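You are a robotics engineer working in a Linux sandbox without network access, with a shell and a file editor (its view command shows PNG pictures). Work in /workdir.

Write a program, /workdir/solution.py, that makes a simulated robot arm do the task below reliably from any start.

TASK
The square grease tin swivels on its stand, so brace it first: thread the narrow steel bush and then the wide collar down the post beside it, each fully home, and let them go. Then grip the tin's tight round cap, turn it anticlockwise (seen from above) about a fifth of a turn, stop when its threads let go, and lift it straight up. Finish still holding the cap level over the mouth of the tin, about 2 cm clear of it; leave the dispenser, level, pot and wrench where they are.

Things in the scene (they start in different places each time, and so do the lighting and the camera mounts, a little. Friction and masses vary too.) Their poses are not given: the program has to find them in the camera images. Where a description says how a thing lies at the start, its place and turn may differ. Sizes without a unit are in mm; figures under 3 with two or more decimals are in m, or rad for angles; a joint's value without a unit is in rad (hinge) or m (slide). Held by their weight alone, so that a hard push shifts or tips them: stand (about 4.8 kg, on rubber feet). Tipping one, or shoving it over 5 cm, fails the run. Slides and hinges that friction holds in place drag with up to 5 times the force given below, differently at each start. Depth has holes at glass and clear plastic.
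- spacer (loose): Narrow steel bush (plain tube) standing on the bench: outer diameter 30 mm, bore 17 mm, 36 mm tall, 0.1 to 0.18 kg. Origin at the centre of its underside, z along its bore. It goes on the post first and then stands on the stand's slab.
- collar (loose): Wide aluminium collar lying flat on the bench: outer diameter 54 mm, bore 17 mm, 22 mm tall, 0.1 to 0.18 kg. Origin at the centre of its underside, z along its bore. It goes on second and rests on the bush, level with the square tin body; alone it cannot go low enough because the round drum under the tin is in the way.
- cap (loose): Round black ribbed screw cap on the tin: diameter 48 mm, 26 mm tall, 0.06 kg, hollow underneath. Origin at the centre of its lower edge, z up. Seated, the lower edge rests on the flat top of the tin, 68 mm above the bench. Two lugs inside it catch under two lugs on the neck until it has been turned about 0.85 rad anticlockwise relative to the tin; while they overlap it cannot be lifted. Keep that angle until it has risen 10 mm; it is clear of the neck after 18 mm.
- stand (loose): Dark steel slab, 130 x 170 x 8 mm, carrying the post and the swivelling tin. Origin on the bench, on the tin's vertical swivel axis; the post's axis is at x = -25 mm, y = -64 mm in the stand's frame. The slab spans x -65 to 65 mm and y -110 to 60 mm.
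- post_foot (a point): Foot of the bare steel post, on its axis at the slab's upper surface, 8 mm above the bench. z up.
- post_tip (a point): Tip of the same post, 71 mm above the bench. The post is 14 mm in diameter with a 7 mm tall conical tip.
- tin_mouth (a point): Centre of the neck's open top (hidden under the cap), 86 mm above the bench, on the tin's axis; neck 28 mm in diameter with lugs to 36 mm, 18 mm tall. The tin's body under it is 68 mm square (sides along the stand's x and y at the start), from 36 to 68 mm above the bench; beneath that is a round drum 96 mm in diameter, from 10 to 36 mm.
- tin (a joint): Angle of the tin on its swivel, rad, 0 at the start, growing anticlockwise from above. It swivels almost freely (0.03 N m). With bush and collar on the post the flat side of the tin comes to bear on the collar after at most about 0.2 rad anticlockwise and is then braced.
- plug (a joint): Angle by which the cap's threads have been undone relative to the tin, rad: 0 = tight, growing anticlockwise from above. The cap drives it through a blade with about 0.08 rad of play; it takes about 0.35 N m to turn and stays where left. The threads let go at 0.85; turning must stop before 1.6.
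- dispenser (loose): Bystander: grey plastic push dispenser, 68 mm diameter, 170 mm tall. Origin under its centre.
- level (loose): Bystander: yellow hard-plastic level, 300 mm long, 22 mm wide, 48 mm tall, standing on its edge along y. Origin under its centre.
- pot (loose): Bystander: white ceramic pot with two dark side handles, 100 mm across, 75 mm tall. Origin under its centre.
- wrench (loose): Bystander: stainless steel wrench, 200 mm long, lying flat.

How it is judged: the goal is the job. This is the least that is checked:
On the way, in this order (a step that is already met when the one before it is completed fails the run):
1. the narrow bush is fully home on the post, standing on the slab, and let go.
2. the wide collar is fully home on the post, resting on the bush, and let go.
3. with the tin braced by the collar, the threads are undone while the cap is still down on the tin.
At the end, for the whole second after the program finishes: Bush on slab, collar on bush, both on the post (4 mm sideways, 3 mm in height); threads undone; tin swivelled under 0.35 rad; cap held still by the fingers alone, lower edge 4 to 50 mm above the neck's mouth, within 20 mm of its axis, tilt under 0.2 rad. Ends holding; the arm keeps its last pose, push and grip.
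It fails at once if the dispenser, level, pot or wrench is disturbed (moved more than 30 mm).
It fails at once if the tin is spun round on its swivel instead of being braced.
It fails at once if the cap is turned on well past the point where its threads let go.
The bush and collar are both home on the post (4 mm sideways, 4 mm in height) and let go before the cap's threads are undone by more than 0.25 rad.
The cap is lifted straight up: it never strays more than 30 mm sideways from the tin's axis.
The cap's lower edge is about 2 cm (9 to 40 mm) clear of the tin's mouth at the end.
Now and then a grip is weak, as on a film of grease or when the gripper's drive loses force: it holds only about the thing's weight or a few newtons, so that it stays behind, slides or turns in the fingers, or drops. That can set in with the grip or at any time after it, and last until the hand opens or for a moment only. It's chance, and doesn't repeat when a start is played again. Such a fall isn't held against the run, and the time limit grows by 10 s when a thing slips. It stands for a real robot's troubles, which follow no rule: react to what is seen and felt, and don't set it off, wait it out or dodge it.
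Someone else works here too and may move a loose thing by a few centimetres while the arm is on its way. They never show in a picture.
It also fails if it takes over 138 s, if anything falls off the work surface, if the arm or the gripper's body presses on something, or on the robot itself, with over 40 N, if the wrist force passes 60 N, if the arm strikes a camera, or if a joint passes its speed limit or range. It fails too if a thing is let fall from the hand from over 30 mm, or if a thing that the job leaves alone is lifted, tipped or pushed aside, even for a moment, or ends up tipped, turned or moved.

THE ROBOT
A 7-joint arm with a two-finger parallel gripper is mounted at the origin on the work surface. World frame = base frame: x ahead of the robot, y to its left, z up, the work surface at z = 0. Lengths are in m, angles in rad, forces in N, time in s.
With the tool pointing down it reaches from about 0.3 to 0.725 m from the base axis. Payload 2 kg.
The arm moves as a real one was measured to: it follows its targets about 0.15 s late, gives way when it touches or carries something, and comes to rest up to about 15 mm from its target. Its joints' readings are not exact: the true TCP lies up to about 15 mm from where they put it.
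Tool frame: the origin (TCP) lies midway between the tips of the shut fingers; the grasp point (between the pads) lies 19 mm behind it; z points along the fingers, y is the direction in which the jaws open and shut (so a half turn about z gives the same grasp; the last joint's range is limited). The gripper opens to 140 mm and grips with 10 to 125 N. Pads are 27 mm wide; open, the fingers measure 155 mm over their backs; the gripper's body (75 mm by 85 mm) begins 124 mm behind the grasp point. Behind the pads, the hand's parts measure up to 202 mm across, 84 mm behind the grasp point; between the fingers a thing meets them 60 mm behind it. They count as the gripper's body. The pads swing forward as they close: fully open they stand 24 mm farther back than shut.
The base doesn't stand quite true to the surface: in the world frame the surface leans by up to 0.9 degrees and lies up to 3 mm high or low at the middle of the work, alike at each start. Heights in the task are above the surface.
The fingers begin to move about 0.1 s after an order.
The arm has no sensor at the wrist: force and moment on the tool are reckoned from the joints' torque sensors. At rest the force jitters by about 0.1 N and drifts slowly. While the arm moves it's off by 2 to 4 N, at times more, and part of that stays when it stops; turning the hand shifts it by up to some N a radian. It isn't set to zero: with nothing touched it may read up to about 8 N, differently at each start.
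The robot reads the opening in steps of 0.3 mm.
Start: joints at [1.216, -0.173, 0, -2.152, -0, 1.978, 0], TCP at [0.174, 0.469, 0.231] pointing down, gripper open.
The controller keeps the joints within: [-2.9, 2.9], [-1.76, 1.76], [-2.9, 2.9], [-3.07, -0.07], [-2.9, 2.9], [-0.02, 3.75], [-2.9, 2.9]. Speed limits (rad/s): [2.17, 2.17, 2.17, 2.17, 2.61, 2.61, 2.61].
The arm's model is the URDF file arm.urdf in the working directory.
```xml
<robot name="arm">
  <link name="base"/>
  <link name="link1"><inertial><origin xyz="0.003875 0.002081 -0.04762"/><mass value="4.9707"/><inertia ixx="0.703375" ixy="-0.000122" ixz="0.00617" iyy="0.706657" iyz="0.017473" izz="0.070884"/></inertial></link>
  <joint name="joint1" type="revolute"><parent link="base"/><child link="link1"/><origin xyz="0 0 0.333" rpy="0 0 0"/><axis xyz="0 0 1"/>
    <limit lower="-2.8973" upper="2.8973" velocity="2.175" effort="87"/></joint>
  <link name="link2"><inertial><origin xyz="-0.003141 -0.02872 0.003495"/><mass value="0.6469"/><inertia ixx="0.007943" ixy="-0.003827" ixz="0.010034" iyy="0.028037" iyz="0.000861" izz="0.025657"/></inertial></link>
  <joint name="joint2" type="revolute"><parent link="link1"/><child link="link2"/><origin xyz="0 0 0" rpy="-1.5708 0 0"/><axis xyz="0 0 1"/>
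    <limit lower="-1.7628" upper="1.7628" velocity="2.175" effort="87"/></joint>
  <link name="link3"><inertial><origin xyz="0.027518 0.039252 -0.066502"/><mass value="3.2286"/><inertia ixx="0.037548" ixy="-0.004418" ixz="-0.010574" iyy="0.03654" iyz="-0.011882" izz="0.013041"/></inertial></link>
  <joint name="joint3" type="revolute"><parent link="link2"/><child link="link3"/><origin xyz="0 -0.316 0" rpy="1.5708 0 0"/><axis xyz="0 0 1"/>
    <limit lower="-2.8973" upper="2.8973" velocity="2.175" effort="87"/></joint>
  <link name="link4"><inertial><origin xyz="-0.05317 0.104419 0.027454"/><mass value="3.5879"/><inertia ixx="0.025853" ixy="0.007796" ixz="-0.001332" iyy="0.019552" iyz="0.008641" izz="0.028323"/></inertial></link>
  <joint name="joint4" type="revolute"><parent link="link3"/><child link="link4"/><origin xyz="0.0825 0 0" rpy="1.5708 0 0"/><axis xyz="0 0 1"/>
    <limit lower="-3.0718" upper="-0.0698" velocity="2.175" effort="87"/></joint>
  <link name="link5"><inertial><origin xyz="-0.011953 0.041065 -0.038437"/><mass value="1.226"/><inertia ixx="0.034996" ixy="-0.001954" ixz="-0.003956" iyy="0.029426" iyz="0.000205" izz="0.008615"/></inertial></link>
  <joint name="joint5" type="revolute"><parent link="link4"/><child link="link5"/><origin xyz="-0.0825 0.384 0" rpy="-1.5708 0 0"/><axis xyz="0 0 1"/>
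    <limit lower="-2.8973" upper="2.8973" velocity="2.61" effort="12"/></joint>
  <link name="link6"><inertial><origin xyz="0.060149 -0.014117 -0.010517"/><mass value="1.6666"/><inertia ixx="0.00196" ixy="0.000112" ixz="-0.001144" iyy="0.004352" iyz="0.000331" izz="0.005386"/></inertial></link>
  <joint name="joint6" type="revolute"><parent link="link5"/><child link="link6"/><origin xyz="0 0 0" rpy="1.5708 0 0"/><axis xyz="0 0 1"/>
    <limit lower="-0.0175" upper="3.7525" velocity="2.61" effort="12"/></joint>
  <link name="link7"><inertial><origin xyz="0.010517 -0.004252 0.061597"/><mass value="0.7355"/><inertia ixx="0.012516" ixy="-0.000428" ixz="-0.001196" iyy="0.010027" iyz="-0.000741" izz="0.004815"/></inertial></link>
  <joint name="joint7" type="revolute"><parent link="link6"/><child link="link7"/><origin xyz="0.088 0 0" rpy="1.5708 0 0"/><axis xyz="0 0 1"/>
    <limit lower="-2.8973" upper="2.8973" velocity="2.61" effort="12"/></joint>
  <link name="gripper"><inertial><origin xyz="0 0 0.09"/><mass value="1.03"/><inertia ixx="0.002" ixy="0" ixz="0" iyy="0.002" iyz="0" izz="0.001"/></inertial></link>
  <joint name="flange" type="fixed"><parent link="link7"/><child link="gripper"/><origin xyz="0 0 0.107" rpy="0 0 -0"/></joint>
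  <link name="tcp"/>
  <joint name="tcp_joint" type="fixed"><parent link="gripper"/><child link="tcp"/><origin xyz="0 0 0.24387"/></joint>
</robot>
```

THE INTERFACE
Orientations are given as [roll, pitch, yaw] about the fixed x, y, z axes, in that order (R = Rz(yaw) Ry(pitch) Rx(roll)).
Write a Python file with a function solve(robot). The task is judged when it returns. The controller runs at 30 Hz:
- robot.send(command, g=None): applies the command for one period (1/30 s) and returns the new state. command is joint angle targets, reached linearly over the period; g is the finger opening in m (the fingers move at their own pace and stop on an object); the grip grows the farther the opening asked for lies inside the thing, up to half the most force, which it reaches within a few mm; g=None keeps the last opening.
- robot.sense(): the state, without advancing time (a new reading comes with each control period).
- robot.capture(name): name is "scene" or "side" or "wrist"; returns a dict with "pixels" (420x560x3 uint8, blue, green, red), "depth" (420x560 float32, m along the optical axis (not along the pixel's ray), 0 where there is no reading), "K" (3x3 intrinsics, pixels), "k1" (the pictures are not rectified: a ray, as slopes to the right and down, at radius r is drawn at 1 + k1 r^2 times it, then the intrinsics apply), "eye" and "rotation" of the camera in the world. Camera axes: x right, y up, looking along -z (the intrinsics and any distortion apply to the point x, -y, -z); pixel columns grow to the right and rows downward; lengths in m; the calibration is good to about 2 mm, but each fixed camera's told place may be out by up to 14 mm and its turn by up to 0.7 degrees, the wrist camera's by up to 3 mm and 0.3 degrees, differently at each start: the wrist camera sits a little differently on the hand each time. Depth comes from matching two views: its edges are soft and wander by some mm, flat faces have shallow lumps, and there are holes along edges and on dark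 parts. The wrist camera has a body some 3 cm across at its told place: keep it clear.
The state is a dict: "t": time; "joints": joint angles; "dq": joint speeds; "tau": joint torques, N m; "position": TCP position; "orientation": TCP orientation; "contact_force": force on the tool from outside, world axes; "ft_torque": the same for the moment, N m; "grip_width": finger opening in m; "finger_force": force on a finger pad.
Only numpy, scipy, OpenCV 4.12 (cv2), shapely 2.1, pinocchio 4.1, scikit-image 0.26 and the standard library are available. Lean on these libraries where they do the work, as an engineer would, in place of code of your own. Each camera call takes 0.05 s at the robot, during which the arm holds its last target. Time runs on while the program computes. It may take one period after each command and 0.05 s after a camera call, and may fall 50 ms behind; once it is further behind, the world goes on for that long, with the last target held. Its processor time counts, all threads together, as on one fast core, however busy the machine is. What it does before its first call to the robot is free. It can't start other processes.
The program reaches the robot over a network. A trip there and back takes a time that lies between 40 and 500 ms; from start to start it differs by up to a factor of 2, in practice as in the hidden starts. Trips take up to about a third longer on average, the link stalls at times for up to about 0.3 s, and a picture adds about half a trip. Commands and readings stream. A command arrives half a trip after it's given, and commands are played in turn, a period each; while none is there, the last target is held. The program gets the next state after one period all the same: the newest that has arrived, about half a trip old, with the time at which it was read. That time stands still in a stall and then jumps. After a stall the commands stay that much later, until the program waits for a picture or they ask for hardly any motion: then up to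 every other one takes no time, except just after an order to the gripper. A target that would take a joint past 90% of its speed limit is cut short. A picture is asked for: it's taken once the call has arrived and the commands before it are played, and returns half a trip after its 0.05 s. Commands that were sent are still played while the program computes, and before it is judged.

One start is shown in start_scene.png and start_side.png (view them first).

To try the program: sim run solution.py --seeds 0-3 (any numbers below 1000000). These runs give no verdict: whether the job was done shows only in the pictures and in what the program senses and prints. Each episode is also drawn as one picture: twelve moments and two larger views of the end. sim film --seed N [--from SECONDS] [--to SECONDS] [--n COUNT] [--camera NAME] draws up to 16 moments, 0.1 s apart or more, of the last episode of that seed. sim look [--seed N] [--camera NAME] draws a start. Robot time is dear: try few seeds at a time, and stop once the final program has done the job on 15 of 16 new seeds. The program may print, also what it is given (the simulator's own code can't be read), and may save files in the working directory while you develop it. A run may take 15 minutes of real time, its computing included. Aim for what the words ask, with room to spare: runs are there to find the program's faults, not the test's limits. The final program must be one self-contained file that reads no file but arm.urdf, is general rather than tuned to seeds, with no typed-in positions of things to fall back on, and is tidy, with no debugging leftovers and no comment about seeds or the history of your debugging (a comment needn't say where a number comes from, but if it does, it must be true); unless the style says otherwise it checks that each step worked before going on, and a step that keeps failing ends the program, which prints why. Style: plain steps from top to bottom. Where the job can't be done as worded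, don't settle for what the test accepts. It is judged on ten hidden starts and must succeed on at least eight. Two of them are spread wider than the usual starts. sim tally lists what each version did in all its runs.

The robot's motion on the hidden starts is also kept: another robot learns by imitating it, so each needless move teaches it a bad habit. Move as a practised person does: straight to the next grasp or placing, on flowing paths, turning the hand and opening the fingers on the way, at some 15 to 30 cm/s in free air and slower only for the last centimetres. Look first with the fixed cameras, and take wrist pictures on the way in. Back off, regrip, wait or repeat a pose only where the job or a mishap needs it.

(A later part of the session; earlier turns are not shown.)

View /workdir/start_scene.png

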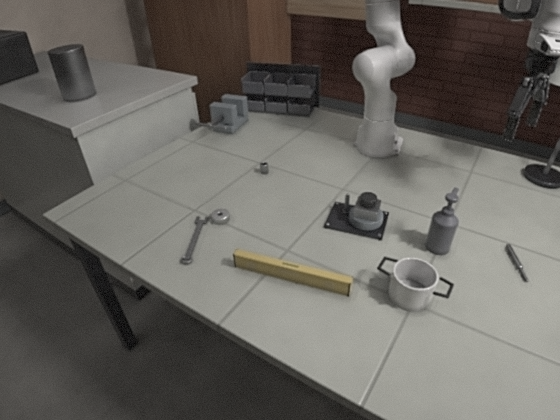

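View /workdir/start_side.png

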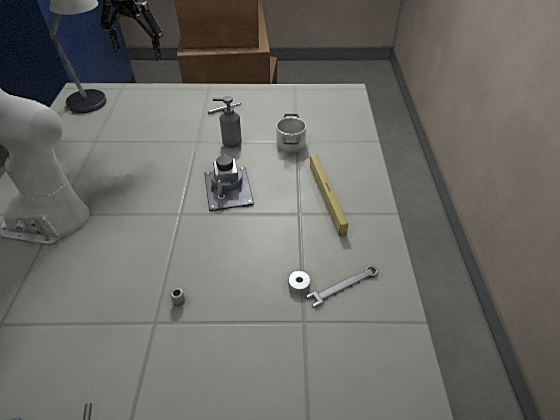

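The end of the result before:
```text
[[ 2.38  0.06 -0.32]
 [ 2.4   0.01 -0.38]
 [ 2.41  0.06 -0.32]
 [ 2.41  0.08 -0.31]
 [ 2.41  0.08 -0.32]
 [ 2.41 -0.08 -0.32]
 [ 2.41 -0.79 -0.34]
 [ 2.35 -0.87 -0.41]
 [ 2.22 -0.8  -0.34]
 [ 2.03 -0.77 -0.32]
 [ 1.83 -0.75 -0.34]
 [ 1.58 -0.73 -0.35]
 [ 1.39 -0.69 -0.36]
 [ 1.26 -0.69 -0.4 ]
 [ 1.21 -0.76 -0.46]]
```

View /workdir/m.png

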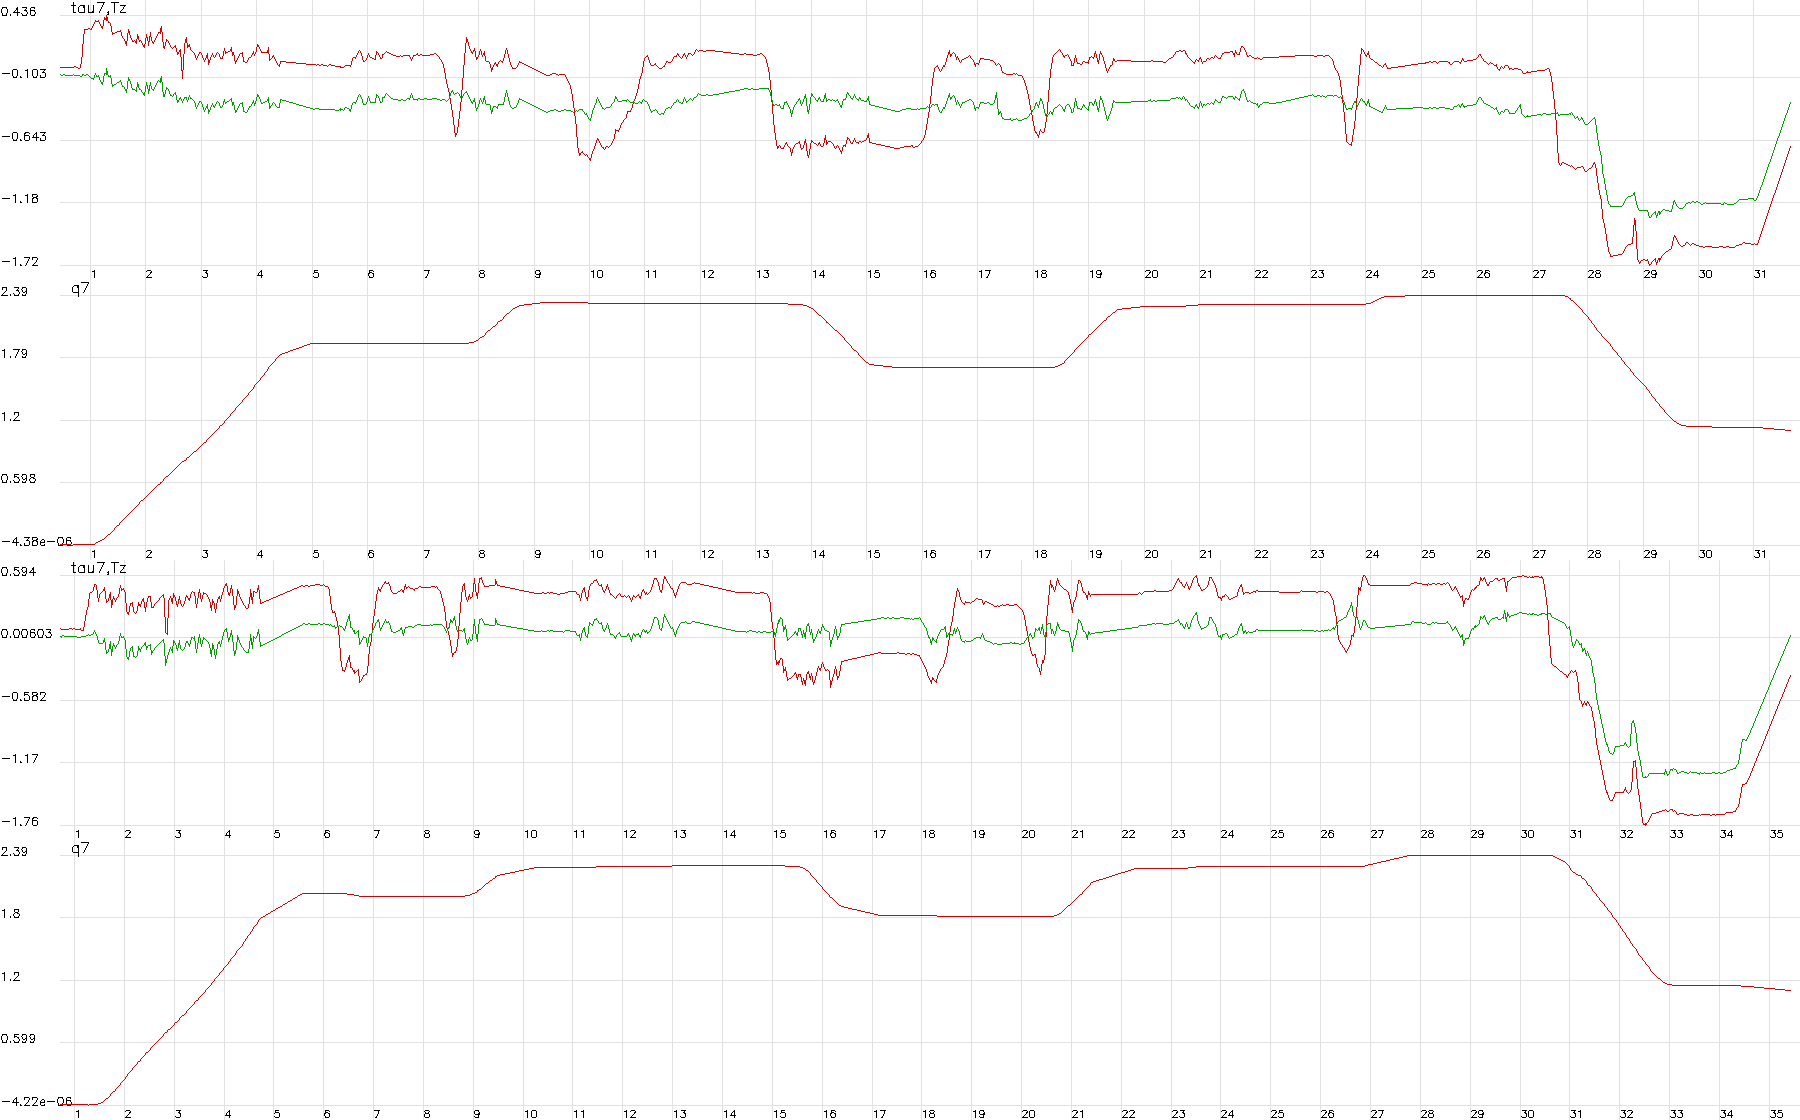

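```bash
cd /workdir; cat > solution.py <<'E'
"""Brace the grease tin with the bush and the collar, then undo its cap and lift it clear.

The fixed cameras give the rough layout. The wrist camera gives every place that has to be
exact, measured from the hand, so that errors in the joint readings cancel.
A pose is [x, y, z, tilt about x, tilt about y, yaw] of a hand that points down at zero tilt.
Units are m, rad, N and s; heights are above the bench.
"""
from collections import namedtuple

import cv2
import numpy as np
import pinocchio as pin
from scipy.optimize import least_squares

# ---------------------------------------------------------------- The things
# seat: height of the underside when home; grip: height of the fingertips above the underside.
Part = namedtuple("Part", "name radius height seat grip")
BUSH = Part("bush", 0.015, 0.036, 0.008, 0.012)
COLLAR = Part("collar", 0.027, 0.022, 0.044, 0.006)
CAP = Part("cap", 0.024, 0.026, 0.068, 0.005)
BORE = 0.0085
PART_WEIGHT = 1.4
MOUTH = 0.086
POST_TIP = 0.071
POST_IN_STAND = np.array([-0.025, -0.064])
DRUM_RADIUS = 0.048
SLAB_CENTRE, SLAB_HALF = np.array([0.0, -0.025]), np.array([0.065, 0.085])
WORK_LOW, WORK_HIGH = np.array([0.22, -0.55]), np.array([0.88, 0.45])

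BRACING_TURN, BLADE_PLAY = 0.17, 0.08    # the cap turns this far before the threads move
UNDONE_AIM, UNDONE_ENOUGH = 1.04, 0.92   # they let go at 0.85
CLEARANCE = 0.02                         # of the lifted cap above the mouth

# ---------------------------------------------------------------- The arm
RATE = 30
FAST, BRISK, NEAR, SLOW = 0.28, 0.18, 0.07, 0.035
TURN_RADIUS = 0.18                       # length of path that one rad of turning counts as
HOVER = 0.105                            # fingertips clear the tin and its cap at this height
WRIST_LIMIT = 2.75
PAD_HALF_WIDTH = 0.0135
JOINT_STIFFNESS = np.diag([40.0, 30, 50, 25, 35, 25, 10])
FLANGE_STIFFNESS = np.diag([400.0, 400, 400, 15, 15, 15])
FRICTION_BIAS = np.array([0.0, -0.72, 0.08, 0.58, 0.0, 0.2, -0.04])
FRICTION_DRY = np.array([0.82, 0.9, 0.8, 0.53, 0.75, 0.88, 0.35])
FRICTION_VISCOUS = np.array([0.0, 0.0, 0.0, 0.0, 1.2, 1.3, 0.7])
TRIES = 5


class Mishap(Exception):
    """A step did not work, and may be tried again."""


class Failure(Exception):
    """The job cannot go on."""


def frame_of(position, angles):
    return pin.SE3(pin.rpy.rpyToMatrix(np.array(angles, float)), np.array(position, float))


def rotation_of(pose):
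    return pin.exp3(np.array([pose[3], pose[4], 0.0])) @ pin.rpy.rpyToMatrix(np.pi, 0.0, pose[5])


def pose_at(point, up, yaw):
    """Pose at a point with the fingers pointing against `up`."""
    up = up / np.linalg.norm(up)
    return np.r_[point, np.array([-up[1], up[0]]) / np.sinc(np.arccos(up[2]) / np.pi), yaw]


def shifted(pose, offset):
    return pose + np.r_[offset, 0, 0, 0]


def turned(xy, angle):
    c, s = np.cos(angle), np.sin(angle)
    return xy @ np.array([[c, s], [-s, c]])


class Arm:
    """Streams smooth paths, leading the soft arm by what its friction and its load take."""

    def __init__(self, robot):
        self.robot = robot
        self.model = pin.buildModelFromUrdf("arm.urdf")
        self.data = self.model.createData()
        self.tcp, self.flange = self.model.getFrameId("tcp"), self.model.getFrameId("gripper")
        self.heading = np.zeros(7)    # per joint, -1 to 1: the way it last moved
        self.load = 0.0
        self.state = robot.sense()
        self.q = self.command = np.array(self.state["joints"])
        self.pose = self.measured()
        self.opening = self.state["grip_width"]
        # Taken at rest, so that any later picture tells where the hand was at that very moment.
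        picture = robot.capture("wrist")
        self.hand_in_camera = frame_of(picture["eye"], picture["rotation"]).inverse() * self.frame()

    def frame(self):
        return frame_of(self.state["position"], self.state["orientation"])

    def measured(self):
        """Pose of the hand by the newest reading; the yaw is continuous over the wrist's range."""
        q, hand = self.state["joints"], self.frame()
        pose = pose_at(hand.translation, -hand.rotation[:, 2], q[0] + q[2] - q[6])
        pose[5] -= pin.log3(rotation_of(pose).T @ hand.rotation)[2]
        return pose

    def jacobian(self, q, frame):
        return pin.computeFrameJacobian(self.model, self.data, q, frame, pin.LOCAL_WORLD_ALIGNED)

    def stiffness(self, q):
        jac = self.jacobian(q, self.flange)
        return JOINT_STIFFNESS + jac.T @ FLANGE_STIFFNESS @ jac

    def friction(self):
        return FRICTION_BIAS + FRICTION_DRY * self.heading

    def joints_for(self, pose, q):
        """Inverse kinematics for a pose close to the joints q; the third joint stays as it is."""
        axes, free = rotation_of(pose), [0, 1, 3, 4, 5, 6]
        q = q.copy()
        for _ in range(2):
            jac = self.jacobian(q, self.tcp)[:, free]
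            at = pin.updateFramePlacement(self.model, self.data, self.tcp)
            error = np.r_[pose[:3] - at.translation, pin.log3(axes @ at.rotation.T)]
            q[free] += np.linalg.solve(jac.T @ jac + 1e-4 * np.eye(6), jac.T @ error)
        return q

    def step(self, q):
        """One control period toward the joints q."""
        change, self.q = q - self.q, q
        self.heading = np.clip(self.heading + np.clip(change / 0.0005, -0.4, 0.4), -1, 1)
        torque = self.friction() + FRICTION_VISCOUS * change * RATE + self.jacobian(q, self.tcp)[2] * self.load
        self.command = np.clip(q + np.linalg.solve(self.stiffness(q), torque),
                               self.model.lowerPositionLimit + 0.03, self.model.upperPositionLimit - 0.03)
        self.state = self.robot.send(self.command, self.opening)

    def move(self, *legs, stop=None, blend=0.55):
        """Flow through (pose, speed) legs without halting. Returns False if `stop` cut it short."""
        corners = np.array([self.pose] + [pose for pose, _ in legs])
        lengths = np.linalg.norm(np.diff(corners, axis=0) * ([1] * 3 + [TURN_RADIUS] * 3), axis=1)
        times = np.r_[0, np.cumsum(lengths / [speed for _, speed in legs] + 1e-6)]
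        window = np.hanning(int(blend * RATE) + 2)[1:-1]
        ticks = np.arange(2 - len(window), times[-1] * RATE + len(window)) / RATE
        path = np.array([np.convolve(np.interp(ticks, times, c), window / window.sum(), "valid")
                         for c in corners.T]).T
        for pose in path:
            velocity, self.pose = pose - self.pose, pose
            self.step(self.joints_for(pose, self.q))
            if stop and stop():
                for share in (0.8, 0.6, 0.4, 0.2):
                    self.pose = self.pose + share * velocity
                    self.step(self.joints_for(self.pose, self.q))
                return False
        return True

    def hold(self, seconds, until=None):
        """Stay put for a time, or until a condition is met. Returns whether it was."""
        for _ in range(round(seconds * RATE)):
            self.step(self.q)
            if until and until():
                return True
        return False

    def look(self):
        """A wrist picture, once the commands given so far are played."""
        self.hold(0.1)
        picture = self.robot.capture("wrist")
        self.state = self.robot.sense()
        return View(picture, frame_of(picture["eye"], picture["rotation"]) * self.hand_in_camera)

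    def grasp(self, part):
        """Shut the fingers softly; tells whether they hold something of the part's width firmly."""
        for self.opening in np.arange(self.opening, 2 * part.radius - 0.006, -0.09 / RATE):
            self.step(self.q)
        self.opening = 0.0
        self.hold(1.5, until=lambda: self.state["finger_force"] > 40
                  or self.state["grip_width"] < 2 * part.radius - 0.01)
        return self.holds(part) and self.state["finger_force"] > 25

    def release(self, part):
        self.load, self.opening = 0.0, opening_for(part)
        if not self.hold(2.0, until=lambda: self.state["grip_width"] > 2 * part.radius + 0.003):
            raise Failure(f"the fingers do not let go of the {part.name}")

    def holds(self, part):
        """The opening reads a few mm small under load."""
        return -0.008 < self.state["grip_width"] - 2 * part.radius < 0.003

    def force_guard(self, newtons):
        """A stop condition: the upward force on the hand has changed this much (down if negative)."""
        base = self.state["contact_force"][2]
        return lambda: (self.state["contact_force"][2] - base) / newtons > 1

    def wind_up(self):
        """At rest: the anticlockwise torque that the hand exerts, from how far the wrist lags."""
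        q = self.state["joints"]
        return -(self.stiffness(q) @ (self.command - q) - self.friction())[6]


def opening_for(part):
    return 2 * part.radius + 0.028


def reachable_yaw(xy, yaw):
    """The yaw nearest to the given one that the last joint allows over a place."""
    bearing = np.arctan2(xy[1], xy[0])
    return np.clip(yaw, bearing - WRIST_LIMIT, bearing + WRIST_LIMIT)


# ---------------------------------------------------------------- Seeing
Stand = namedtuple("Stand", "axis post cap_top")
# base: height of what the part rests on; along: direction of its bore if it lies on its side.
Sighting = namedtuple("Sighting", "xy base along")
# In the tool frame: centre of the held part's underside, and its upward axis.
Hold = namedtuple("Hold", "underside up")


class View:
    """A depth picture as points: their place on the bench (xy) and their height above it (h)."""
    rays = {}

    def __init__(self, picture, hand=None):
        depth, lens = picture["depth"], picture["K"]
        key = (lens.tobytes(), picture["k1"])
        if key not in View.rays:
            rows, cols = np.indices(depth.shape, dtype=np.float32)
            slopes = cv2.undistortPoints(np.dstack([cols, rows]).reshape(-1, 1, 2), lens,
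                                         np.array([picture["k1"], 0, 0, 0]))[:, 0]
            View.rays[key] = np.c_[slopes * [1, -1], -np.ones(len(slopes))].astype(np.float32)
        camera = frame_of(picture["eye"], picture["rotation"]).homogeneous.astype(np.float32)
        points = (View.rays[key] * depth.reshape(-1, 1)) @ camera[:3, :3].T + camera[:3, 3]
        points[depth.ravel() == 0] = np.nan
        self.points = points.reshape(*depth.shape, 3)
        self.hand = hand
        self.close = hand is not None

        sample = self.points[::5, ::5].reshape(-1, 3).astype(float)
        sample = sample[(np.abs(sample[:, 2]) < 0.05) & in_work_area(sample[:, :2])]
        if len(sample) < 200:
            raise Failure("the camera does not see the bench")
        self.plane, _ = fit_plane(sample, np.median(sample[:, 2]), (0.012, 0.006, 0.004, 0.003, 0.003))
        self.up = normal_of(self.plane)
        up = self.up.astype(np.float32)
        self.h = self.points @ up - np.float32(self.plane[2] * up[2])
        self.xy = self.points[..., :2] - self.h[..., None] * up[:2]

    def at(self, xy, height):
        """World point at a height above a place on the bench."""
        return np.r_[xy, self.plane @ np.r_[xy, 1]] + height * self.up

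    def pose(self, xy, height, yaw):
        """Pose of the hand square to the bench."""
        return pose_at(self.at(xy, height), self.up, yaw)

    def height_of(self, point):
        return (point - self.at(point[:2], 0)) @ self.up

    def around(self, xy, outer, inner=0.0):
        """Mask of the pixels in a disc or a ring about a place."""
        square = (self.xy[..., 0] - np.float32(xy[0])) ** 2 + (self.xy[..., 1] - np.float32(xy[1])) ** 2
        return (square < outer ** 2) & (square >= inner ** 2)

    def level(self, mask, percentile=50):
        return np.percentile(self.h[mask], percentile) if mask.any() else np.nan

    def find_top(self, radius, top, moat, avoid=()):
        """Place of the round top that best stands out from the ring around it, or None.

        top, moat: ranges of height expected on it and in the ring; avoid: (place, radius) pairs."""
        cell, stride = 0.004, 2 if self.close else 1
        xy, h = self.xy[::stride, ::stride].reshape(-1, 2), self.h[::stride, ::stride].ravel()
        keep = in_work_area(xy) & (h < top[1] + 0.035)
        xy, h = xy[keep], h[keep]
        for place, reach in avoid:
            keep = np.hypot(*(xy - place).T) > reach
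            xy, h = xy[keep], h[keep]
        size = ((WORK_HIGH - WORK_LOW) / cell).astype(int) + 1
        index = ((xy - WORK_LOW) / cell).astype(int) @ [size[1], 1]
        span = np.hypot(*np.mgrid[-12:13, -12:13]) * cell

        def count(weights, kernel):
            grid = np.bincount(index, weights, size.prod()).reshape(size).astype(np.float32)
            return cv2.filter2D(grid, -1, kernel.astype(np.float32))

        disc, ring = span < radius - 0.002, (span > radius + 0.008) & (span < radius + 0.018)
        score = (count((h > top[0]) & (h < top[1]), disc) / (count(None, disc) + 15)
                 * count((h > moat[0]) & (h < moat[1]), ring) / (count(None, ring) + 5))
        best = np.unravel_index(score.argmax(), score.shape)
        print("  top", radius, round(score[best], 2))  # DEV
        return WORK_LOW + (np.array(best) + 0.5) * cell if score[best] > 0.3 else None

    def centre_of(self, xy, radius, top):
        """Exact centre of a round top near xy, from its outline; or None."""
        face = self.around(xy, radius + 0.008) & (np.abs(self.h - top) < 0.004)
        return fit_rims(self.xy[outline(face)], xy, radius)


def in_work_area(xy):
    x, y = xy.T
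    return (x > WORK_LOW[0]) & (x < WORK_HIGH[0]) & (y > WORK_LOW[1]) & (y < WORK_HIGH[1])


def fit_plane(points, level, tolerances):
    """Plane z = a x + b y + c grown from the points near a level; and which points lie on it."""
    basis = np.c_[points[:, :2], np.ones(len(points))]
    misfit = points[:, 2] - level
    for tolerance in tolerances:
        on = np.abs(misfit) < tolerance
        plane = np.linalg.lstsq(basis[on], points[on, 2], rcond=None)[0]
        misfit = points[:, 2] - basis @ plane
    return plane, on


def normal_of(plane):
    return np.r_[-plane[:2], 1] / np.linalg.norm(np.r_[plane[:2], 1])


def outline(mask):
    """Pixels on the inner and outer edges of a mask, ignoring pinholes in it."""
    square = np.ones((3, 3), np.uint8)
    return mask & (cv2.erode(cv2.morphologyEx(mask.astype(np.uint8), cv2.MORPH_CLOSE, square), square) == 0)


def fit_rims(edge, guess, radius):
    """Centre that puts edge points on the outer rim or on the bore; None if too few fit."""
    if len(edge) < 30:
        return None

    def misfit(x):
        r = np.hypot(*(edge - x[:2]).T)
        return np.where(r > (radius + BORE) / 2, r - radius + x[2], r - BORE - x[2])

    fit = least_squares(misfit, np.r_[guess, 0.0], loss="cauchy", f_scale=0.001, x_scale=0.001, max_nfev=20)
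    return fit.x[:2] if (np.abs(fit.fun) < 0.0015).mean() > 0.4 else None


def find_stand(view):
    """The tin's axis from its cap, and the post from the way the slab is turned; or None."""
    top = CAP.seat + CAP.height
    axis = view.find_top(CAP.radius, (top - 0.009, top + (0.022 if view.close else 0.006)), (0.025, 0.078))
    if axis is not None and view.close:
        top = view.level(view.around(axis, CAP.radius - 0.006))
        axis = view.centre_of(axis, CAP.radius, top)
    if axis is None:
        return None
    near = view.around(axis, 0.14, 0.055) & (view.h < 0.012)
    every = max(1, near.sum() // 6000)
    xy, raised = view.xy[near][::every] - axis, np.clip((view.h[near][::every] - 0.004) / 0.002, -1, 1)

    def cover(yaw):
        beyond = np.abs(turned(xy, -yaw) - SLAB_CENTRE) - SLAB_HALF
        return raised @ np.clip(-np.maximum(*beyond.T) / 0.002, -1, 1)

    yaw = 0.0
    for reach, steps in ((np.pi, 43), (0.12, 13), (0.02, 17)):
        yaw = max(yaw + np.linspace(-reach, reach, steps), key=cover)
    return Stand(axis, axis + turned(POST_IN_STAND, yaw), top)


def find_part(view, part, stand):
    """The bush or the collar where it rests on the bench or on the slab; or None."""
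    avoid = [(stand.axis, DRUM_RADIUS + 0.008), (stand.post, 0.012 if part is BUSH else 0.02)]
    if part is BUSH:
        collar = view.find_top(COLLAR.radius, (0.014, 0.028), (-0.02, 0.013), avoid)
        avoid += [] if collar is None else [(collar, COLLAR.radius + 0.004)]
    xy = view.find_top(part.radius, (0.6 * part.height, part.height + 0.012), (-0.02, 0.013), avoid)
    if xy is None or not view.close:
        return None if xy is None else Sighting(xy, 0.0, None)
    base = view.level(view.around(xy, part.radius + 0.016, part.radius + 0.008) & (view.h < 0.013))
    body = view.around(xy, part.radius + 0.012) & (view.h > base + 0.01) & (view.h < base + part.height + 0.008)
    top = view.level(body, 75)
    print("  part", part.name, round(base, 4), round(top, 4))  # DEV
    if part is BUSH and view.level(view.around(xy, 0.005)) > top - 0.004:
        ridge = view.xy[body & (view.h > top - 0.003)].astype(float)
        return Sighting(ridge.mean(0), base, np.linalg.eigh(np.cov(ridge.T))[1][:, 1])
    xy = view.centre_of(xy, part.radius, top)
    return None if xy is None else Sighting(xy, max(0.0, top - part.height), None)


def find_held(view, part):
    """How a part sits between the fingers, from its top face; or None."""
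    hand = view.hand.homogeneous.astype(np.float32)
    local = (view.points - hand[:3, 3]) @ hand[:3, :3]
    x, y, z = np.moveaxis(local, 2, 0)
    between = (np.abs(x) < part.radius + 0.015) & (np.abs(y) < part.radius + 0.004) & (z > -0.045) & (z < 0.008)
    middle = local[between & (np.abs(y) < part.radius - 0.005)].astype(float)
    if len(middle) < 150:
        return None
    plane, on = fit_plane(middle, np.percentile(middle[:, 2], 30), (0.004, 0.003, 0.002, 0.002, 0.0015, 0.001))
    up = -normal_of(plane)
    face = between & (np.abs(z - plane[0] * x - plane[1] * y - plane[2]) < 0.003)
    foreshortening = np.array([-up[2], 1.0])
    centre = fit_rims(local[outline(face)][:, :2] / foreshortening,
                      middle[on, :2].mean(0) / foreshortening, part.radius)
    if centre is None:
        return None
    centre = centre * foreshortening
    print("  held", part.name, (centre * 1e3).round(1), (plane * 1e3).round(1))  # DEV
    # The pads keep the part square sideways, and a very small lean is within the depth's error.
    up = -normal_of(np.array([plane[0] if abs(plane[0]) > 0.03 else 0.0, 0.0]))
    return Hold(np.r_[centre, plane @ np.r_[centre, 1]] - part.height * up, up)


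def height_on_post(view, part, stand):
    """Height of the underside of the part, if its top face surrounds the post; else NaN."""
    ring = view.around(stand.post, part.radius - 0.002, max(BORE + 0.001, part.radius - 0.009))
    top = view.level(ring, 55)
    face = ring & (np.abs(view.h - top) < 0.003)
    if face.sum() < 40 or np.linalg.norm(view.xy[face].mean(0) - stand.post) > 0.5 * part.radius:
        return np.nan
    return top - part.height


def is_home(view, part, stand):
    return abs(height_on_post(view, part, stand) - part.seat) < 0.002


def clear_yaw(view, part, seen, wanted):
    """Yaw near the wanted one at which both open fingers come down beside the part on nothing else."""
    things = view.around(seen.xy, 0.10, part.radius + 0.012) & (cv2.blur(np.nan_to_num(view.h), (3, 3)) > seen.base + 0.004)
    things &= cv2.dilate((view.h > HOVER - 0.02).astype(np.uint8), np.ones((13, 13), np.uint8)) == 0
    points = view.xy[cv2.morphologyEx(things.astype(np.uint8), cv2.MORPH_OPEN, np.ones((3, 3), np.uint8)) > 0]

    def cost(yaw):
        beyond = np.abs(turned(points - seen.xy, -yaw)) - [PAD_HALF_WIDTH, opening_for(part) / 2 + 0.012]
        gaps = np.hypot(*np.maximum(beyond, 0).T)
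        return np.clip(1 - gaps / 0.012, 0, 1).sum() / 10 + abs(yaw - wanted)

    return min(reachable_yaw(seen.xy, wanted + np.linspace(-1.5, 1.5, 21)), key=cost)


def post_yaw(stand):
    """Hand yaw at the post: the fingers pass beside the tin and the camera is over the cap."""
    out = stand.post - stand.axis
    return reachable_yaw(stand.post, np.arctan2(out[0], -out[1]) - np.pi / 2)


def survey(robot, find, what, view=None):
    """Find a thing with the fixed cameras, trying a picture already taken first."""
    for camera in ([None] if view else []) + ["side", "scene"]:
        view = View(robot.capture(camera)) if camera else view
        found = find(view)
        if found:
            return view, found
    raise Failure(f"neither fixed camera finds the {what}")


# ---------------------------------------------------------------- The steps
def travel(arm, view, goal, stop=None):
    """To a pose above the things: up from among them first, and down only late if starting high."""
    height = view.height_of(arm.pose[:3])
    if height < HOVER:
        via, speed = shifted(arm.pose, (HOVER - height) * view.up), BRISK
    else:
        via, speed = (arm.pose + goal) / 2, FAST
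        via[2] = max(arm.pose[2], goal[2])
    legs = [(via, speed), (goal, FAST)]
    return arm.move(*legs, stop=stop)


def pick_up(arm, part, layout, seen, stand):
    """Come in over the part, look again, and grip it. Returns the wrist view."""
    arm.opening = opening_for(part)
    travel(arm, layout, layout.pose(seen.xy, HOVER, clear_yaw(layout, part, seen, post_yaw(stand))))
    view = arm.look()
    seen = find_part(view, part, stand)
    if not seen:
        raise Mishap(f"the {part.name} is not under the hand")
    if seen.along is not None:
        raise Failure("lying")
    grip = view.pose(seen.xy, seen.base + part.grip, clear_yaw(view, part, seen, arm.pose[5]))
    print("  yaw change", round(grip[5] - arm.pose[5], 2))  # DEV
    arm.move((shifted(grip, 0.06 * view.up), BRISK), (shifted(grip, 0.015 * view.up), 0.14), (grip, NEAR),
             stop=arm.force_guard(12))
    if not arm.grasp(part) or abs(arm.measured()[2] - grip[2]) > 0.007:
        arm.release(part)
        raise Mishap(f"no good grip on the {part.name}")
    arm.load = PART_WEIGHT
    print("  grasp", arm.state["t"], ((arm.measured() - grip) * 1e3).round(1))  # DEV
    return view


def pose_holding(view, hold, xy, height, yaw):
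    """Pose of the hand that has the held part upright with its underside at a place and height."""
    lean = rotation_of(view.pose(xy, height, yaw)) @ (hold.up * [-1, -1, 1])
    pose = pose_at(view.at(xy, height), lean, yaw)
    return shifted(pose, -rotation_of(pose) @ hold.underside)


def set_down(arm, part, view, hold, xy, base):
    """Lower the held part at a place until it rests, and let go."""
    above, down = (pose_holding(view, hold, xy, base + h, arm.pose[5]) for h in (0.03, -0.003))
    arm.move((above, BRISK), (down, 0.05), stop=arm.force_guard(8))
    arm.hold(0.2)
    arm.release(part)


def thread(arm, part, view, stand):
    """Carry the gripped part to the post, slide it home and let go. Returns the last view and the stand."""
    pickup = arm.pose
    outward = (stand.post - stand.axis) / np.linalg.norm(POST_IN_STAND)
    hover = view.pose(stand.post + 0.015 * outward, POST_TIP + 0.028 + part.grip, post_yaw(stand))
    if not travel(arm, view, hover, stop=lambda: not arm.holds(part)):
        raise Mishap(f"the {part.name} slipped out of the fingers")

    for _ in range(TRIES + 1):
        view = arm.look()
        stand = find_stand(view) or stand
        height = height_on_post(view, part, stand)
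        print("  on post", arm.state["t"], round(height, 4), stand.post.round(4), ((arm.measured() - arm.pose) * 1e3).round(1))  # DEV
        if is_home(view, part, stand):
            arm.release(part)
            return view, stand
        if not arm.holds(part):
            raise Mishap(f"the {part.name} slipped out of the fingers")
        if part.seat < height < POST_TIP - 0.008:
            push = arm.measured()[2] - (height - part.seat + 0.006) - arm.pose[2]
            arm.move((shifted(arm.pose, push * view.up), 0.05), stop=arm.force_guard(10))
            continue
        hold = find_held(view, part)
        if not hold or abs(hold.up[0]) > 0.3 or abs(hold.underside[0]) > 0.015:
            travel(arm, view, shifted(pickup, (HOVER - part.grip) * view.up))
            arm.move((shifted(pickup, 0.035 * view.up), BRISK), (pickup, SLOW), stop=arm.force_guard(8))
            arm.release(part)
            raise Mishap(f"the {part.name} sat askew in the fingers")
        above, entered, home = (pose_holding(view, hold, stand.post, h, post_yaw(stand))
                                for h in (POST_TIP + 0.014, POST_TIP - 0.008, part.seat - 0.005))
        blocked = view.height_of(view.hand.act(hold.underside)) < POST_TIP + 0.005
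        if blocked:
            arm.move((np.r_[arm.pose[:2], above[2], arm.pose[3:]], NEAR))
            continue
        arm.move((above, NEAR), (entered, SLOW), (home, NEAR), stop=arm.force_guard(12))
    raise Failure(f"the {part.name} does not go home on the post")


def fit_on_post(arm, part, layout, stand):
    """Fetch a part and thread it, starting over after a mishap. Returns the last view and the stand."""
    for _ in range(TRIES):
        layout, seen = survey(arm.robot, lambda v: find_part(v, part, stand), part.name, layout)
        try:
            view = pick_up(arm, part, layout, seen, stand)
            return thread(arm, part, view, stand)
        except Mishap as mishap:
            print(f"{mishap}: looking for it again")
        arm.load, arm.opening = 0.0, opening_for(part)
        if layout.height_of(arm.pose[:3]) < HOVER - 0.01:
            arm.move((shifted(arm.pose, (HOVER - layout.height_of(arm.pose[:3])) * layout.up), BRISK))
        arm.hold(0.5)
        layout = None
    raise Failure(f"gave up on the {part.name} after {TRIES} tries")


def grip_cap(arm, view, stand):
    """Come in over the cap, check the brace, and grip. Returns the view and the stand."""
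    arm.opening = opening_for(CAP)
    for _ in range(TRIES):
        travel(arm, view, view.pose(stand.axis, stand.cap_top + 0.018, arm.pose[5]))
        view = arm.look()
        stand = find_stand(view)
        if not stand:
            raise Failure("the cap is not on the tin")
        print("  brace", height_on_post(view, COLLAR, stand))  # DEV
        grip = view.pose(stand.axis, stand.cap_top - CAP.height + CAP.grip, arm.pose[5])
        arm.move((shifted(grip, 0.028 * view.up), NEAR), (grip, NEAR), stop=arm.force_guard(12))
        if arm.grasp(CAP) and abs(arm.measured()[2] - grip[2]) < 0.007:
            return view, stand
        arm.release(CAP)
    raise Failure("cannot get a firm grip on the cap")


def twist(arm, angle):
    """Turn the gripped cap. Returns how far it went against the threads' drag, and if it still does."""
    yaws, torques = [arm.measured()[5]], [-arm.state["ft_torque"][2]]

    def turns_idly():
        yaws.append(arm.measured()[5])
        torques.append(-arm.state["ft_torque"][2])
        recent = np.array(yaws) > yaws[-1] - 0.3
        return yaws[-1] - yaws[0] > 0.55 and np.array(torques)[recent].mean() - torques[0] < 0.15

    def at_rest():
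        turns_idly()
        return abs(arm.state["dq"][6]) < 0.02 and arm.pose[5] - yaws[-1] < 0.12

    arm.move((arm.pose + [0, 0, 0, 0, 0, angle], 0.7 * TURN_RADIUS), stop=turns_idly)
    arm.hold(1.5, until=at_rest)
    # The torque reading drifts; the wrist's wind-up fixes its zero at the end of the turn.
    drag = arm.wind_up()
    load = np.array(torques) - np.interp(yaws, [yaws[0], yaws[-1]], [torques[0], torques[-1] - drag])
    threshold = max(0.2, 0.5 * np.percentile(load, 90))
    driven = np.diff(yaws) @ (np.convolve(load, np.ones(3) / 3, "same")[1:] > threshold)
    print("  twist", arm.state["t"], round(yaws[-1] - yaws[0], 2), "driven", round(driven, 2), "drag", round(drag, 2), round(torques[-1] - torques[0], 2), round(threshold, 2))  # DEV
    return driven, drag > threshold


def undo_threads(arm, undone):
    """Turn the cap on from `undone` until its threads have let go, gripping anew if it slips."""
    for _ in range(TRIES):
        idle = BLADE_PLAY if undone > 0.1 else BLADE_PLAY + BRACING_TURN
        driven, firm = twist(arm, UNDONE_AIM - undone + idle)
        undone += driven
        if not firm:
            print("the cap turned in the fingers: gripping it again")
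            arm.release(CAP)
            arm.grasp(CAP)
        if undone > UNDONE_ENOUGH:
            return undone
    raise Failure("the cap's threads do not come undone")


def lift_cap(arm, view, stand):
    """Lift the cap straight up; tells whether it came, and raises Mishap if it slipped."""
    # Wound up, the cap would bind on its blade, so the hand eases back as it starts to rise.
    seated = np.r_[arm.measured()[:3], arm.pose[3:5], arm.measured()[5] - 0.025]
    lifted = shifted(seated, (MOUTH + CLEARANCE - stand.cap_top + CAP.height) * view.up)
    lifted[:2] = view.at(stand.axis, view.height_of(lifted[:3]))[:2]
    arm.move((seated, 0.04), (lifted, 0.05), stop=arm.force_guard(-14), blend=0.4)
    view = arm.look()
    hold = find_held(view, CAP) if arm.holds(CAP) else None
    if not hold:
        raise Mishap("the cap slipped out of the fingers")
    underside = view.height_of(view.hand.act(hold.underside))
    print("  lifted", arm.state["t"], underside - MOUTH, hold)  # DEV
    if hold.underside[2] > CAP.grip + 0.009 or abs(hold.up[0]) > 0.1 or arm.state["finger_force"] < 25:
        arm.move((shifted(arm.pose, (CAP.seat - underside) * view.up), SLOW), stop=arm.force_guard(8))
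        raise Mishap("the cap is sliding in the fingers")
    if underside < MOUTH + CLEARANCE - 0.008:
        arm.move((seated, NEAR))
        return False
    return True


def remove_cap(arm, view, stand):
    view, stand = grip_cap(arm, view, stand)
    if not is_home(view, COLLAR, stand):
        raise Failure("the collar no longer braces the tin")
    undone = undo_threads(arm, 0.0)
    for _ in range(TRIES):
        try:
            if lift_cap(arm, view, stand):
                return
            print("the lugs still hold the cap: turning it a little farther")
            undone = undo_threads(arm, UNDONE_AIM - 0.25)
        except Mishap as mishap:
            print(f"{mishap}: gripping it again")
            arm.release(CAP)
            view, stand = grip_cap(arm, view, stand)
    raise Failure("the cap does not come off")


def solve(robot):
    arm = Arm(robot)
    try:
        layout, stand = survey(robot, find_stand, "tin")
        view, stand = fit_on_post(arm, BUSH, layout, stand)
        view, stand = fit_on_post(arm, COLLAR, layout, stand)
        remove_cap(arm, view, stand)
        print("done: the tin is braced and its cap is held clear of the mouth")
    except Failure as failure:
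        print(f"stopped: {failure}")
E
sed -i "s/rec.pics\[0\]\[1\]/rec.pics[1][1]/; s/,fric=a.friction.copy()//" mkdev.py; python3 mkdev.py; sim run dev.py --seeds 1-4
```

```text
seed 1: ran (112.62 s, 0.28 s of it while the program computed)
  peaks (forces smoothed over 0.04 s; joint_speed as a share of its limit): {'wrist_N': 9.36, 'joint_speed': 0.3}
  printed:
      top 0.024 0.74
      top 0.027 0.86
      top 0.015 0.69
      top 0.027 0.85
      top 0.015 0.63
      part bush -0.0 0.0351
      yaw change 0.0
      grasp 8.6333 [-0.  -1.1 -0.9 -2.8 -2.3 -1.5]
      top 0.024 0.97
      on post 11.875 nan [0.6463 0.0577] [ 0.1  1.6  1.5  2.5 -2.5 -2.8]
      held bush [-2.   3.2] [ 11.4  14.4 -23.6]
      top 0.024 0.99
      on post 14.9833 0.1077 [0.6461 0.0589] [ 0.1  1.1  3.9  4.5 -2.5 -2.6]
      held bush [-1.2  3.1] [-21.9 -29.3 -24. ]
      top 0.024 0.98
      on post 17.5083 nan [0.6463 0.0575] [ 0.6  0.9  2.6  2.5 -0.3 -1.8]
      held bush [-2.2  3.1] [ -2.6  21.2 -23.6]
      top 0.024 0.99
      on post 20.4417 0.1063 [0.6463 0.0589] [-0.   1.2  4.   4.7 -1.8 -1.4]
      held bush [-0.7  3.1] [-15.2  -9.6 -23.9]
      top 0.024 0.98
      on post 23.125 nan [0.6464 0.0576] [ 0.6  1.1  2.6  2.6 -0.3 -1.8]
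      held bush [-1.9  3.1] [  1.3   8.8 -23.6]
      top 0.024 0.99
      on post 26.0 nan [0.6461 0.0589] [ 0.1  1.1  4.2  4.7 -2.6 -1.5]
    the bush sat askew in the fingers: looking for it again
      top 0.027 0.86
      top 0.015 0.64
      top 0.027 0.85
      top 0.015 0.65
      part bush -0.0 0.0351
      yaw change 0.0
      grasp 36.5917 [ 0.2 -0.4 -0.9 -0.9 -2.8 -1.3]
      top 0.024 0.97
      on post 39.8333 nan [0.6463 0.0577] [-0.1  1.2  1.9  1.9 -2.9 -3.1]
      held bush [-1.8  3.2] [ -2.7  15.7 -23.5]
      top 0.024 0.99
      on post 42.925 nan [0.646  0.0589] [ 0.3  1.1  3.9  4.  -3.  -2.1]
      held bush [-0.6  3.3] [-24.  -20.3 -23.8]
      top 0.024 0.98
      on post 45.55 nan [0.6462 0.0577] [ 0.6  0.9  2.3  2.3 -0.3 -1.8]
      held bush [-1.8  3.3] [  1.7   8.7 -23.5]
      top 0.024 0.99
      on post 48.3667 0.1053 [0.6459 0.059 ] [ 0.2  1.1  4.1  4.7 -2.6 -1.5]
    the bush sat askew in the fingers: looking for it again
      top 0.027 0.85
      top 0.015 0.71
      top 0.027 0.87
      top 0.015 0.62
      part bush 0.0 0.0351
      yaw change 0.0
      grasp 59.2833 [ 0.2 -0.3 -0.1 -0.9 -2.5 -1.6]
      top 0.024 0.97
      on post 62.4417 nan [0.6464 0.0574] [ 0.3  1.2  1.   0.2 -3.1 -5.8]
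      held bush [-1.5  3.1] [  3.7   5.7 -22.7]
      top 0.024 0.99
      on post 65.45 nan [0.6459 0.0588] [ 0.2  1.2  3.8  2.2 -2.8 -3.1]
    the bush sat askew in the fingers: looking for it again
      top 0.027 0.83
      top 0.015 0.73
      top 0.027 0.87
      top 0.015 0.61
      part bush 0.0 0.0352
      yaw change 0.0
      grasp 76.05 [ 0.2 -0.3 -0.9 -0.8 -2.7 -1.2]
      top 0.024 0.97
      on post 79.2 nan [0.6462 0.0575] [ 0.3  1.2  1.4  1.  -2.7 -4.3]
      held bush [-1.4  3.2] [  6.    7.9 -23.5]
      top 0.024 0.99
      on post 82.15 nan [0.6461 0.059 ] [ 0.4  1.   4.   3.4 -3.2 -0.8]
    the bush sat askew in the fingers: looking for it again
      top 0.027 0.85
      top 0.015 0.77
      top 0.027 0.87
      top 0.015 0.61
      part bush 0.0 0.0352
      yaw change 0.0
      grasp 92.8833 [ 0.3 -0.4 -0.9 -1.  -2.6 -2.1]
      top 0.024 0.97
      on post 96.05 nan [0.6465 0.0573] [ 0.4  1.2  1.3  1.  -2.8 -4.4]
      held bush [-1.6  3.2] [  0.5   7.  -23.5]
      top 0.024 0.99
      on post 99.0833 0.1107 [0.6461 0.0589] [ 0.   1.3  3.9  3.6 -2.2 -2.9]
      held bush [-0.7  3.2] [-43.  -29.2 -24. ]
      top 0.024 0.97
      on post 101.65 nan [0.6463 0.0575] [ 0.6  1.2  2.6  2.8 -0.2 -1.9]
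      held bush [-1.6  3.2] [ -5.3  16.  -23.6]
      top 0.024 0.99
      on post 104.55 nan [0.6459 0.0588] [ 0.2  1.1  4.1  4.7 -2.8 -1.5]
    the bush sat askew in the fingers: looking for it again
    stopped: gave up on the bush after 5 tries
    tag 20237
seed 2: ran (97.38 s, 0.26 s of it while the program computed)
  peaks (forces smoothed over 0.04 s; joint_speed as a share of its limit): {'wrist_N': 11.67, 'joint_speed': 0.36}; upsets: ['spacer was moved 19 mm at 5.1 s']
  printed:
      top 0.024 0.77
      top 0.027 0.84
      top 0.015 0.7
      top 0.027 0.72
      top 0.015 0.67
      part bush 0.0 0.0352
      yaw change 0.0
      grasp 8.4667 [-0.9 -0.9 -1.1  0.4  0.4 -2.1]
      top 0.024 0.97
      on post 11.1083 nan [0.4719 0.0058] [-1.3  2.2  1.4  1.5  0.7 -3.2]
      held bush [-2.   0.4] [ -0.4   9.2 -24.1]
      top 0.024 0.99
      on post 14.2833 nan [0.471  0.0067] [ 0.3  0.5  4.2  2.7 -3.  -1.9]
    the bush sat askew in the fingers: looking for it again
      top 0.027 0.86
      top 0.015 0.68
      top 0.027 0.77
      top 0.015 0.69
      part bush 1e-04 0.0352
      yaw change 0.0
      grasp 24.7167 [-0.8 -0.6 -1.3  1.7 -0.3 -2. ]
      top 0.024 0.98
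      on post 27.4667 nan [0.4718 0.0058] [-0.9  2.2  0.8  1.5  1.9 -2.4]
      held bush [-2.5  0.5] [  0.7  20.2 -24.4]
      top 0.024 0.99
      on post 30.5167 nan [0.4711 0.0066] [ 0.4  0.6  4.2  2.7 -3.  -1.8]
    the bush sat askew in the fingers: looking for it again
      top 0.027 0.84
      top 0.015 0.67
      top 0.027 0.81
      top 0.015 0.61
      part bush 0.0 0.0351
      yaw change 0.0
      grasp 40.9917 [-1.  -0.5 -1.4  1.  -0.1 -1.9]
      top 0.024 0.97
      on post 43.5917 nan [0.4718 0.0057] [-1.3  2.2  1.4  1.7  1.1 -1. ]
      held bush [-2.1  0.4] [ -2.1   3.1 -24.4]
      top 0.024 0.99
      on post 46.7333 nan [0.4711 0.0066] [ 0.5  0.6  4.2  2.7 -3.2 -1.9]
    the bush sat askew in the fingers: looking for it again
      top 0.027 0.79
      top 0.015 0.66
      top 0.027 0.75
      top 0.015 0.66
      part bush 1e-04 0.0351
      yaw change 0.0
      grasp 57.1083 [-0.7 -1.  -1.   1.6 -0.4 -2.3]
      top 0.024 0.98
      on post 59.65 nan [0.4717 0.0057] [-1.5  2.4  1.4  1.5  1.4 -3. ]
      held bush [-3.   0.4] [-10.4  14.2 -24. ]
      top 0.024 0.99
      on post 62.8083 nan [0.4711 0.0066] [ 0.4  0.5  4.1  2.6 -3.  -1.9]
      held bush [-2.3  0.8] [-10.2  -7.2 -24.3]
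      top 0.024 0.98
      on post 65.375 nan [0.4714 0.0058] [ 0.8  0.1  2.7 -2.4 -0.6 -0.5]
      held bush [-3.   0.6] [ -1.7   7.5 -24. ]
      top 0.024 0.99
      on post 68.25 0.1 [0.4712 0.0066] [ 0.5  0.5  4.4  2.7 -3.3 -1.9]
    the bush sat askew in the fingers: looking for it again
      top 0.027 0.83
      top 0.015 0.7
      top 0.027 0.73
      top 0.015 0.66
      part bush 0.0002 0.0352
      yaw change 0.0
      grasp 78.5417 [-0.9 -0.6 -1.3  1.6  0.1 -2.1]
      top 0.024 0.98
      on post 81.1417 nan [0.4719 0.0058] [-1.3  2.2  1.3  1.5  1.  -3. ]
      held bush [-2.1  0.4] [  6.6  15.6 -24.4]
      top 0.024 0.99
      on post 84.3667 nan [0.4713 0.0066] [ 0.4  0.5  4.3  2.6 -3.  -1.9]
      held bush [-6.6 -1.2] [-35.   -4.7 -24.7]
      top 0.024 0.98
      on post 86.8083 nan [0.4716 0.0055] [ 0.8 -0.   2.7 -2.7 -0.7 -0.5]
      held bush [-2.2  0.4] [  3.5   9.7 -24.4]
      top 0.024 0.99
      on post 89.8917 nan [0.471  0.0068] [ 0.5  0.7  4.5  2.8 -3.4 -1.9]
    the bush sat askew in the fingers: looking for it again
    stopped: gave up on the bush after 5 tries
    tag 05572
seed 3: ran (27.16 s, 0.17 s of it while the program computed)
  peaks (forces smoothed over 0.04 s; joint_speed as a share of its limit): {'wrist_N': 9.44, 'joint_speed': 0.31}; upsets: ['spacer was moved 25 mm at 4.5 s']
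  printed:
      top 0.024 0.79
      top 0.027 0.86
      top 0.015 0.61
      top 0.027 0.23
      top 0.015 0.66
      part bush 0.0 0.0352
      yaw change 0.0
      grasp 8.1917 [-0.7 -1.2 -1.3 -1.6 -0.9 -2.5]
      top 0.024 0.97
      on post 10.3833 0.0983 [ 0.5952 -0.0359] [-0.9  3.2  1.3  1.6  3.9 -1.7]
      held bush [-3.   1.1] [  5.7   9.9 -24.1]
      top 0.024 0.99
      on post 13.3167 nan [ 0.5951 -0.0344] [ 0.6  1.2  3.8  1.9 -3.5 -0.6]
      held bush [-6.6 -0.7] [ -6.  -21.9 -24.4]
      top 0.024 0.98
      on post 15.8667 nan [ 0.5949 -0.0356] [ 0.8  1.   1.8  0.5 -0.2 -1.2]
      held bush [-2.9  1.2] [ -6.    7.5 -24.2]
      top 0.024 0.99
      on post 18.675 0.1097 [ 0.5951 -0.0344] [ 0.5  1.   4.   3.5 -3.2 -1.7]
      held bush [-6.5 -0.8] [-28.1 -25.4 -24.5]
      top 0.024 0.98
      on post 21.0417 nan [ 0.5951 -0.0355] [ 0.8  0.8  2.5  0.2 -0.6 -1.2]
      held bush [-3.1  1.2] [ -0.6  11.8 -24.1]
      top 0.024 0.99
      on post 23.7333 nan [ 0.595  -0.0343] [ 0.5  1.1  4.   3.6 -3.5 -1.6]
      held bush [-6.4 -0.5] [ -9.7   0.2 -24.4]
    stopped: the bush does not go home on the post
    tag 15793
seed 4: ran (94.16 s, 0.3 s of it while the program computed)
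  peaks (forces smoothed over 0.04 s; joint_speed as a share of its limit): {'wrist_N': 12.32, 'joint_speed': 0.3}
  printed:
      top 0.024 0.77
      top 0.027 0.82
      top 0.015 0.71
      top 0.027 0.87
      top 0.015 0.63
      part bush 0.0 0.0353
      yaw change 0.0
      grasp 8.2417 [-0.7 -0.3 -1.3  1.3 -0.3 -2.2]
      top 0.024 0.98
      on post 10.65 0.2368 [ 0.4785 -0.0408] [ 0.4  1.3  1.6 -1.5 -0.9 -4.5]
      held bush [-1.7  1. ] [ -5.7  12.7 -24.4]
      top 0.024 0.99
      on post 13.7917 nan [ 0.4782 -0.04  ] [ 0.5  0.8  4.4  2.6 -3.4 -1.8]
    the bush sat askew in the fingers: looking for it again
      top 0.027 0.81
      top 0.015 0.64
      top 0.027 0.86
      top 0.015 0.63
      part bush 0.0 0.0353
      yaw change 0.0
      grasp 23.9833 [-0.4 -0.1 -0.6  1.1 -1.3 -2.1]
      top 0.024 0.97
      on post 26.4417 0.2365 [ 0.4786 -0.0408] [ 0.5  1.   1.5 -1.5 -1.2 -5.1]
      held bush [-1.7  1. ] [ -6.7  18.8 -23.8]
      top 0.024 0.99
      on post 29.5333 nan [ 0.4785 -0.0401] [ 0.5  0.8  4.4  2.6 -3.4 -1.8]
    the bush sat askew in the fingers: looking for it again
      top 0.027 0.81
      top 0.015 0.65
      top 0.027 0.87
      top 0.015 0.6
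      part bush -0.0 0.0354
      yaw change 0.0
      grasp 39.3333 [-0.5 -0.1 -1.2  1.3 -0.9 -2. ]
      top 0.024 0.98
      on post 41.7833 0.2368 [ 0.4787 -0.041 ] [ 0.7  1.   1.5 -1.6 -1.8 -4.9]
      held bush [-1.6  1. ] [-11.4   3.4 -24.5]
      top 0.024 0.99
      on post 45.05 nan [ 0.4785 -0.04  ] [ 0.5  0.8  4.4  2.6 -3.4 -1.8]
      held bush [-6.9  0.7] [-39.6  -7.3 -24.7]
      top 0.024 0.98
      on post 47.45 nan [ 0.4785 -0.041 ] [ 1.  -0.   3.  -2.9 -0.8 -0.3]
      held bush [-1.8  1.2] [ -5.8  11.2 -24.4]
      top 0.024 0.99
      on post 50.2917 nan [ 0.4783 -0.04  ] [ 0.6  0.9  4.5  2.6 -3.5 -1.8]
    the bush sat askew in the fingers: looking for it again
      top 0.027 0.83
      top 0.015 0.73
      top 0.027 0.87
      top 0.015 0.6
      part bush -1e-04 0.0353
      yaw change 0.0
      grasp 60.15 [-0.6 -0.  -1.3  1.5 -0.7 -2.1]
      top 0.024 0.98
      on post 62.525 0.2365 [ 0.4787 -0.0409] [ 0.8  1.6  1.4 -1.8 -1.7 -3.5]
      held bush [-1.9  1.2] [ -6.5  -0.9 -24.4]
      top 0.024 0.99
      on post 65.8083 nan [ 0.4784 -0.04  ] [ 0.5  0.8  4.4  2.6 -3.4 -1.8]
      held bush [-7.   0.1] [-15.7  11.  -24.6]
      top 0.024 0.98
      on post 68.2167 nan [ 0.4787 -0.0411] [ 1.   0.1  2.9 -2.9 -0.9 -0.2]
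      held bush [-1.8  1.2] [ -5.6  11.7 -24.4]
      top 0.024 0.99
      on post 71.1167 nan [ 0.4786 -0.0402] [ 0.5  0.8  4.5  2.5 -3.5 -1.8]
    the bush sat askew in the fingers: looking for it again
      top 0.027 0.81
      top 0.015 0.62
      top 0.027 0.87
      top 0.015 0.61
      part bush 0.0 0.0354
      yaw change 0.0
      grasp 81.0833 [-0.5 -0.1 -1.3  1.4 -0.7 -2. ]
      top 0.024 0.98
      on post 83.5917 0.2362 [ 0.4786 -0.0409] [ 0.9  0.9  1.4 -1.6 -1.9 -5. ]
      held bush [-1.5  1.1] [ -7.3   4.6 -24.4]
      top 0.024 0.99
      on post 86.7083 nan [ 0.4784 -0.0399] [ 0.5  0.8  4.3  2.6 -3.3 -1.8]
    the bush sat askew in the fingers: looking for it again
    stopped: gave up on the bush after 5 tries
    tag 73176
seed 1 drawn, picture: /workdir/pics/film_16_1.png
seed 2 drawn, picture: /workdir/pics/film_16_2.png
seed 3 drawn, picture: /workdir/pics/film_16_3.png
seed 4 drawn, picture: /workdir/pics/film_16_4.png
4 run
```

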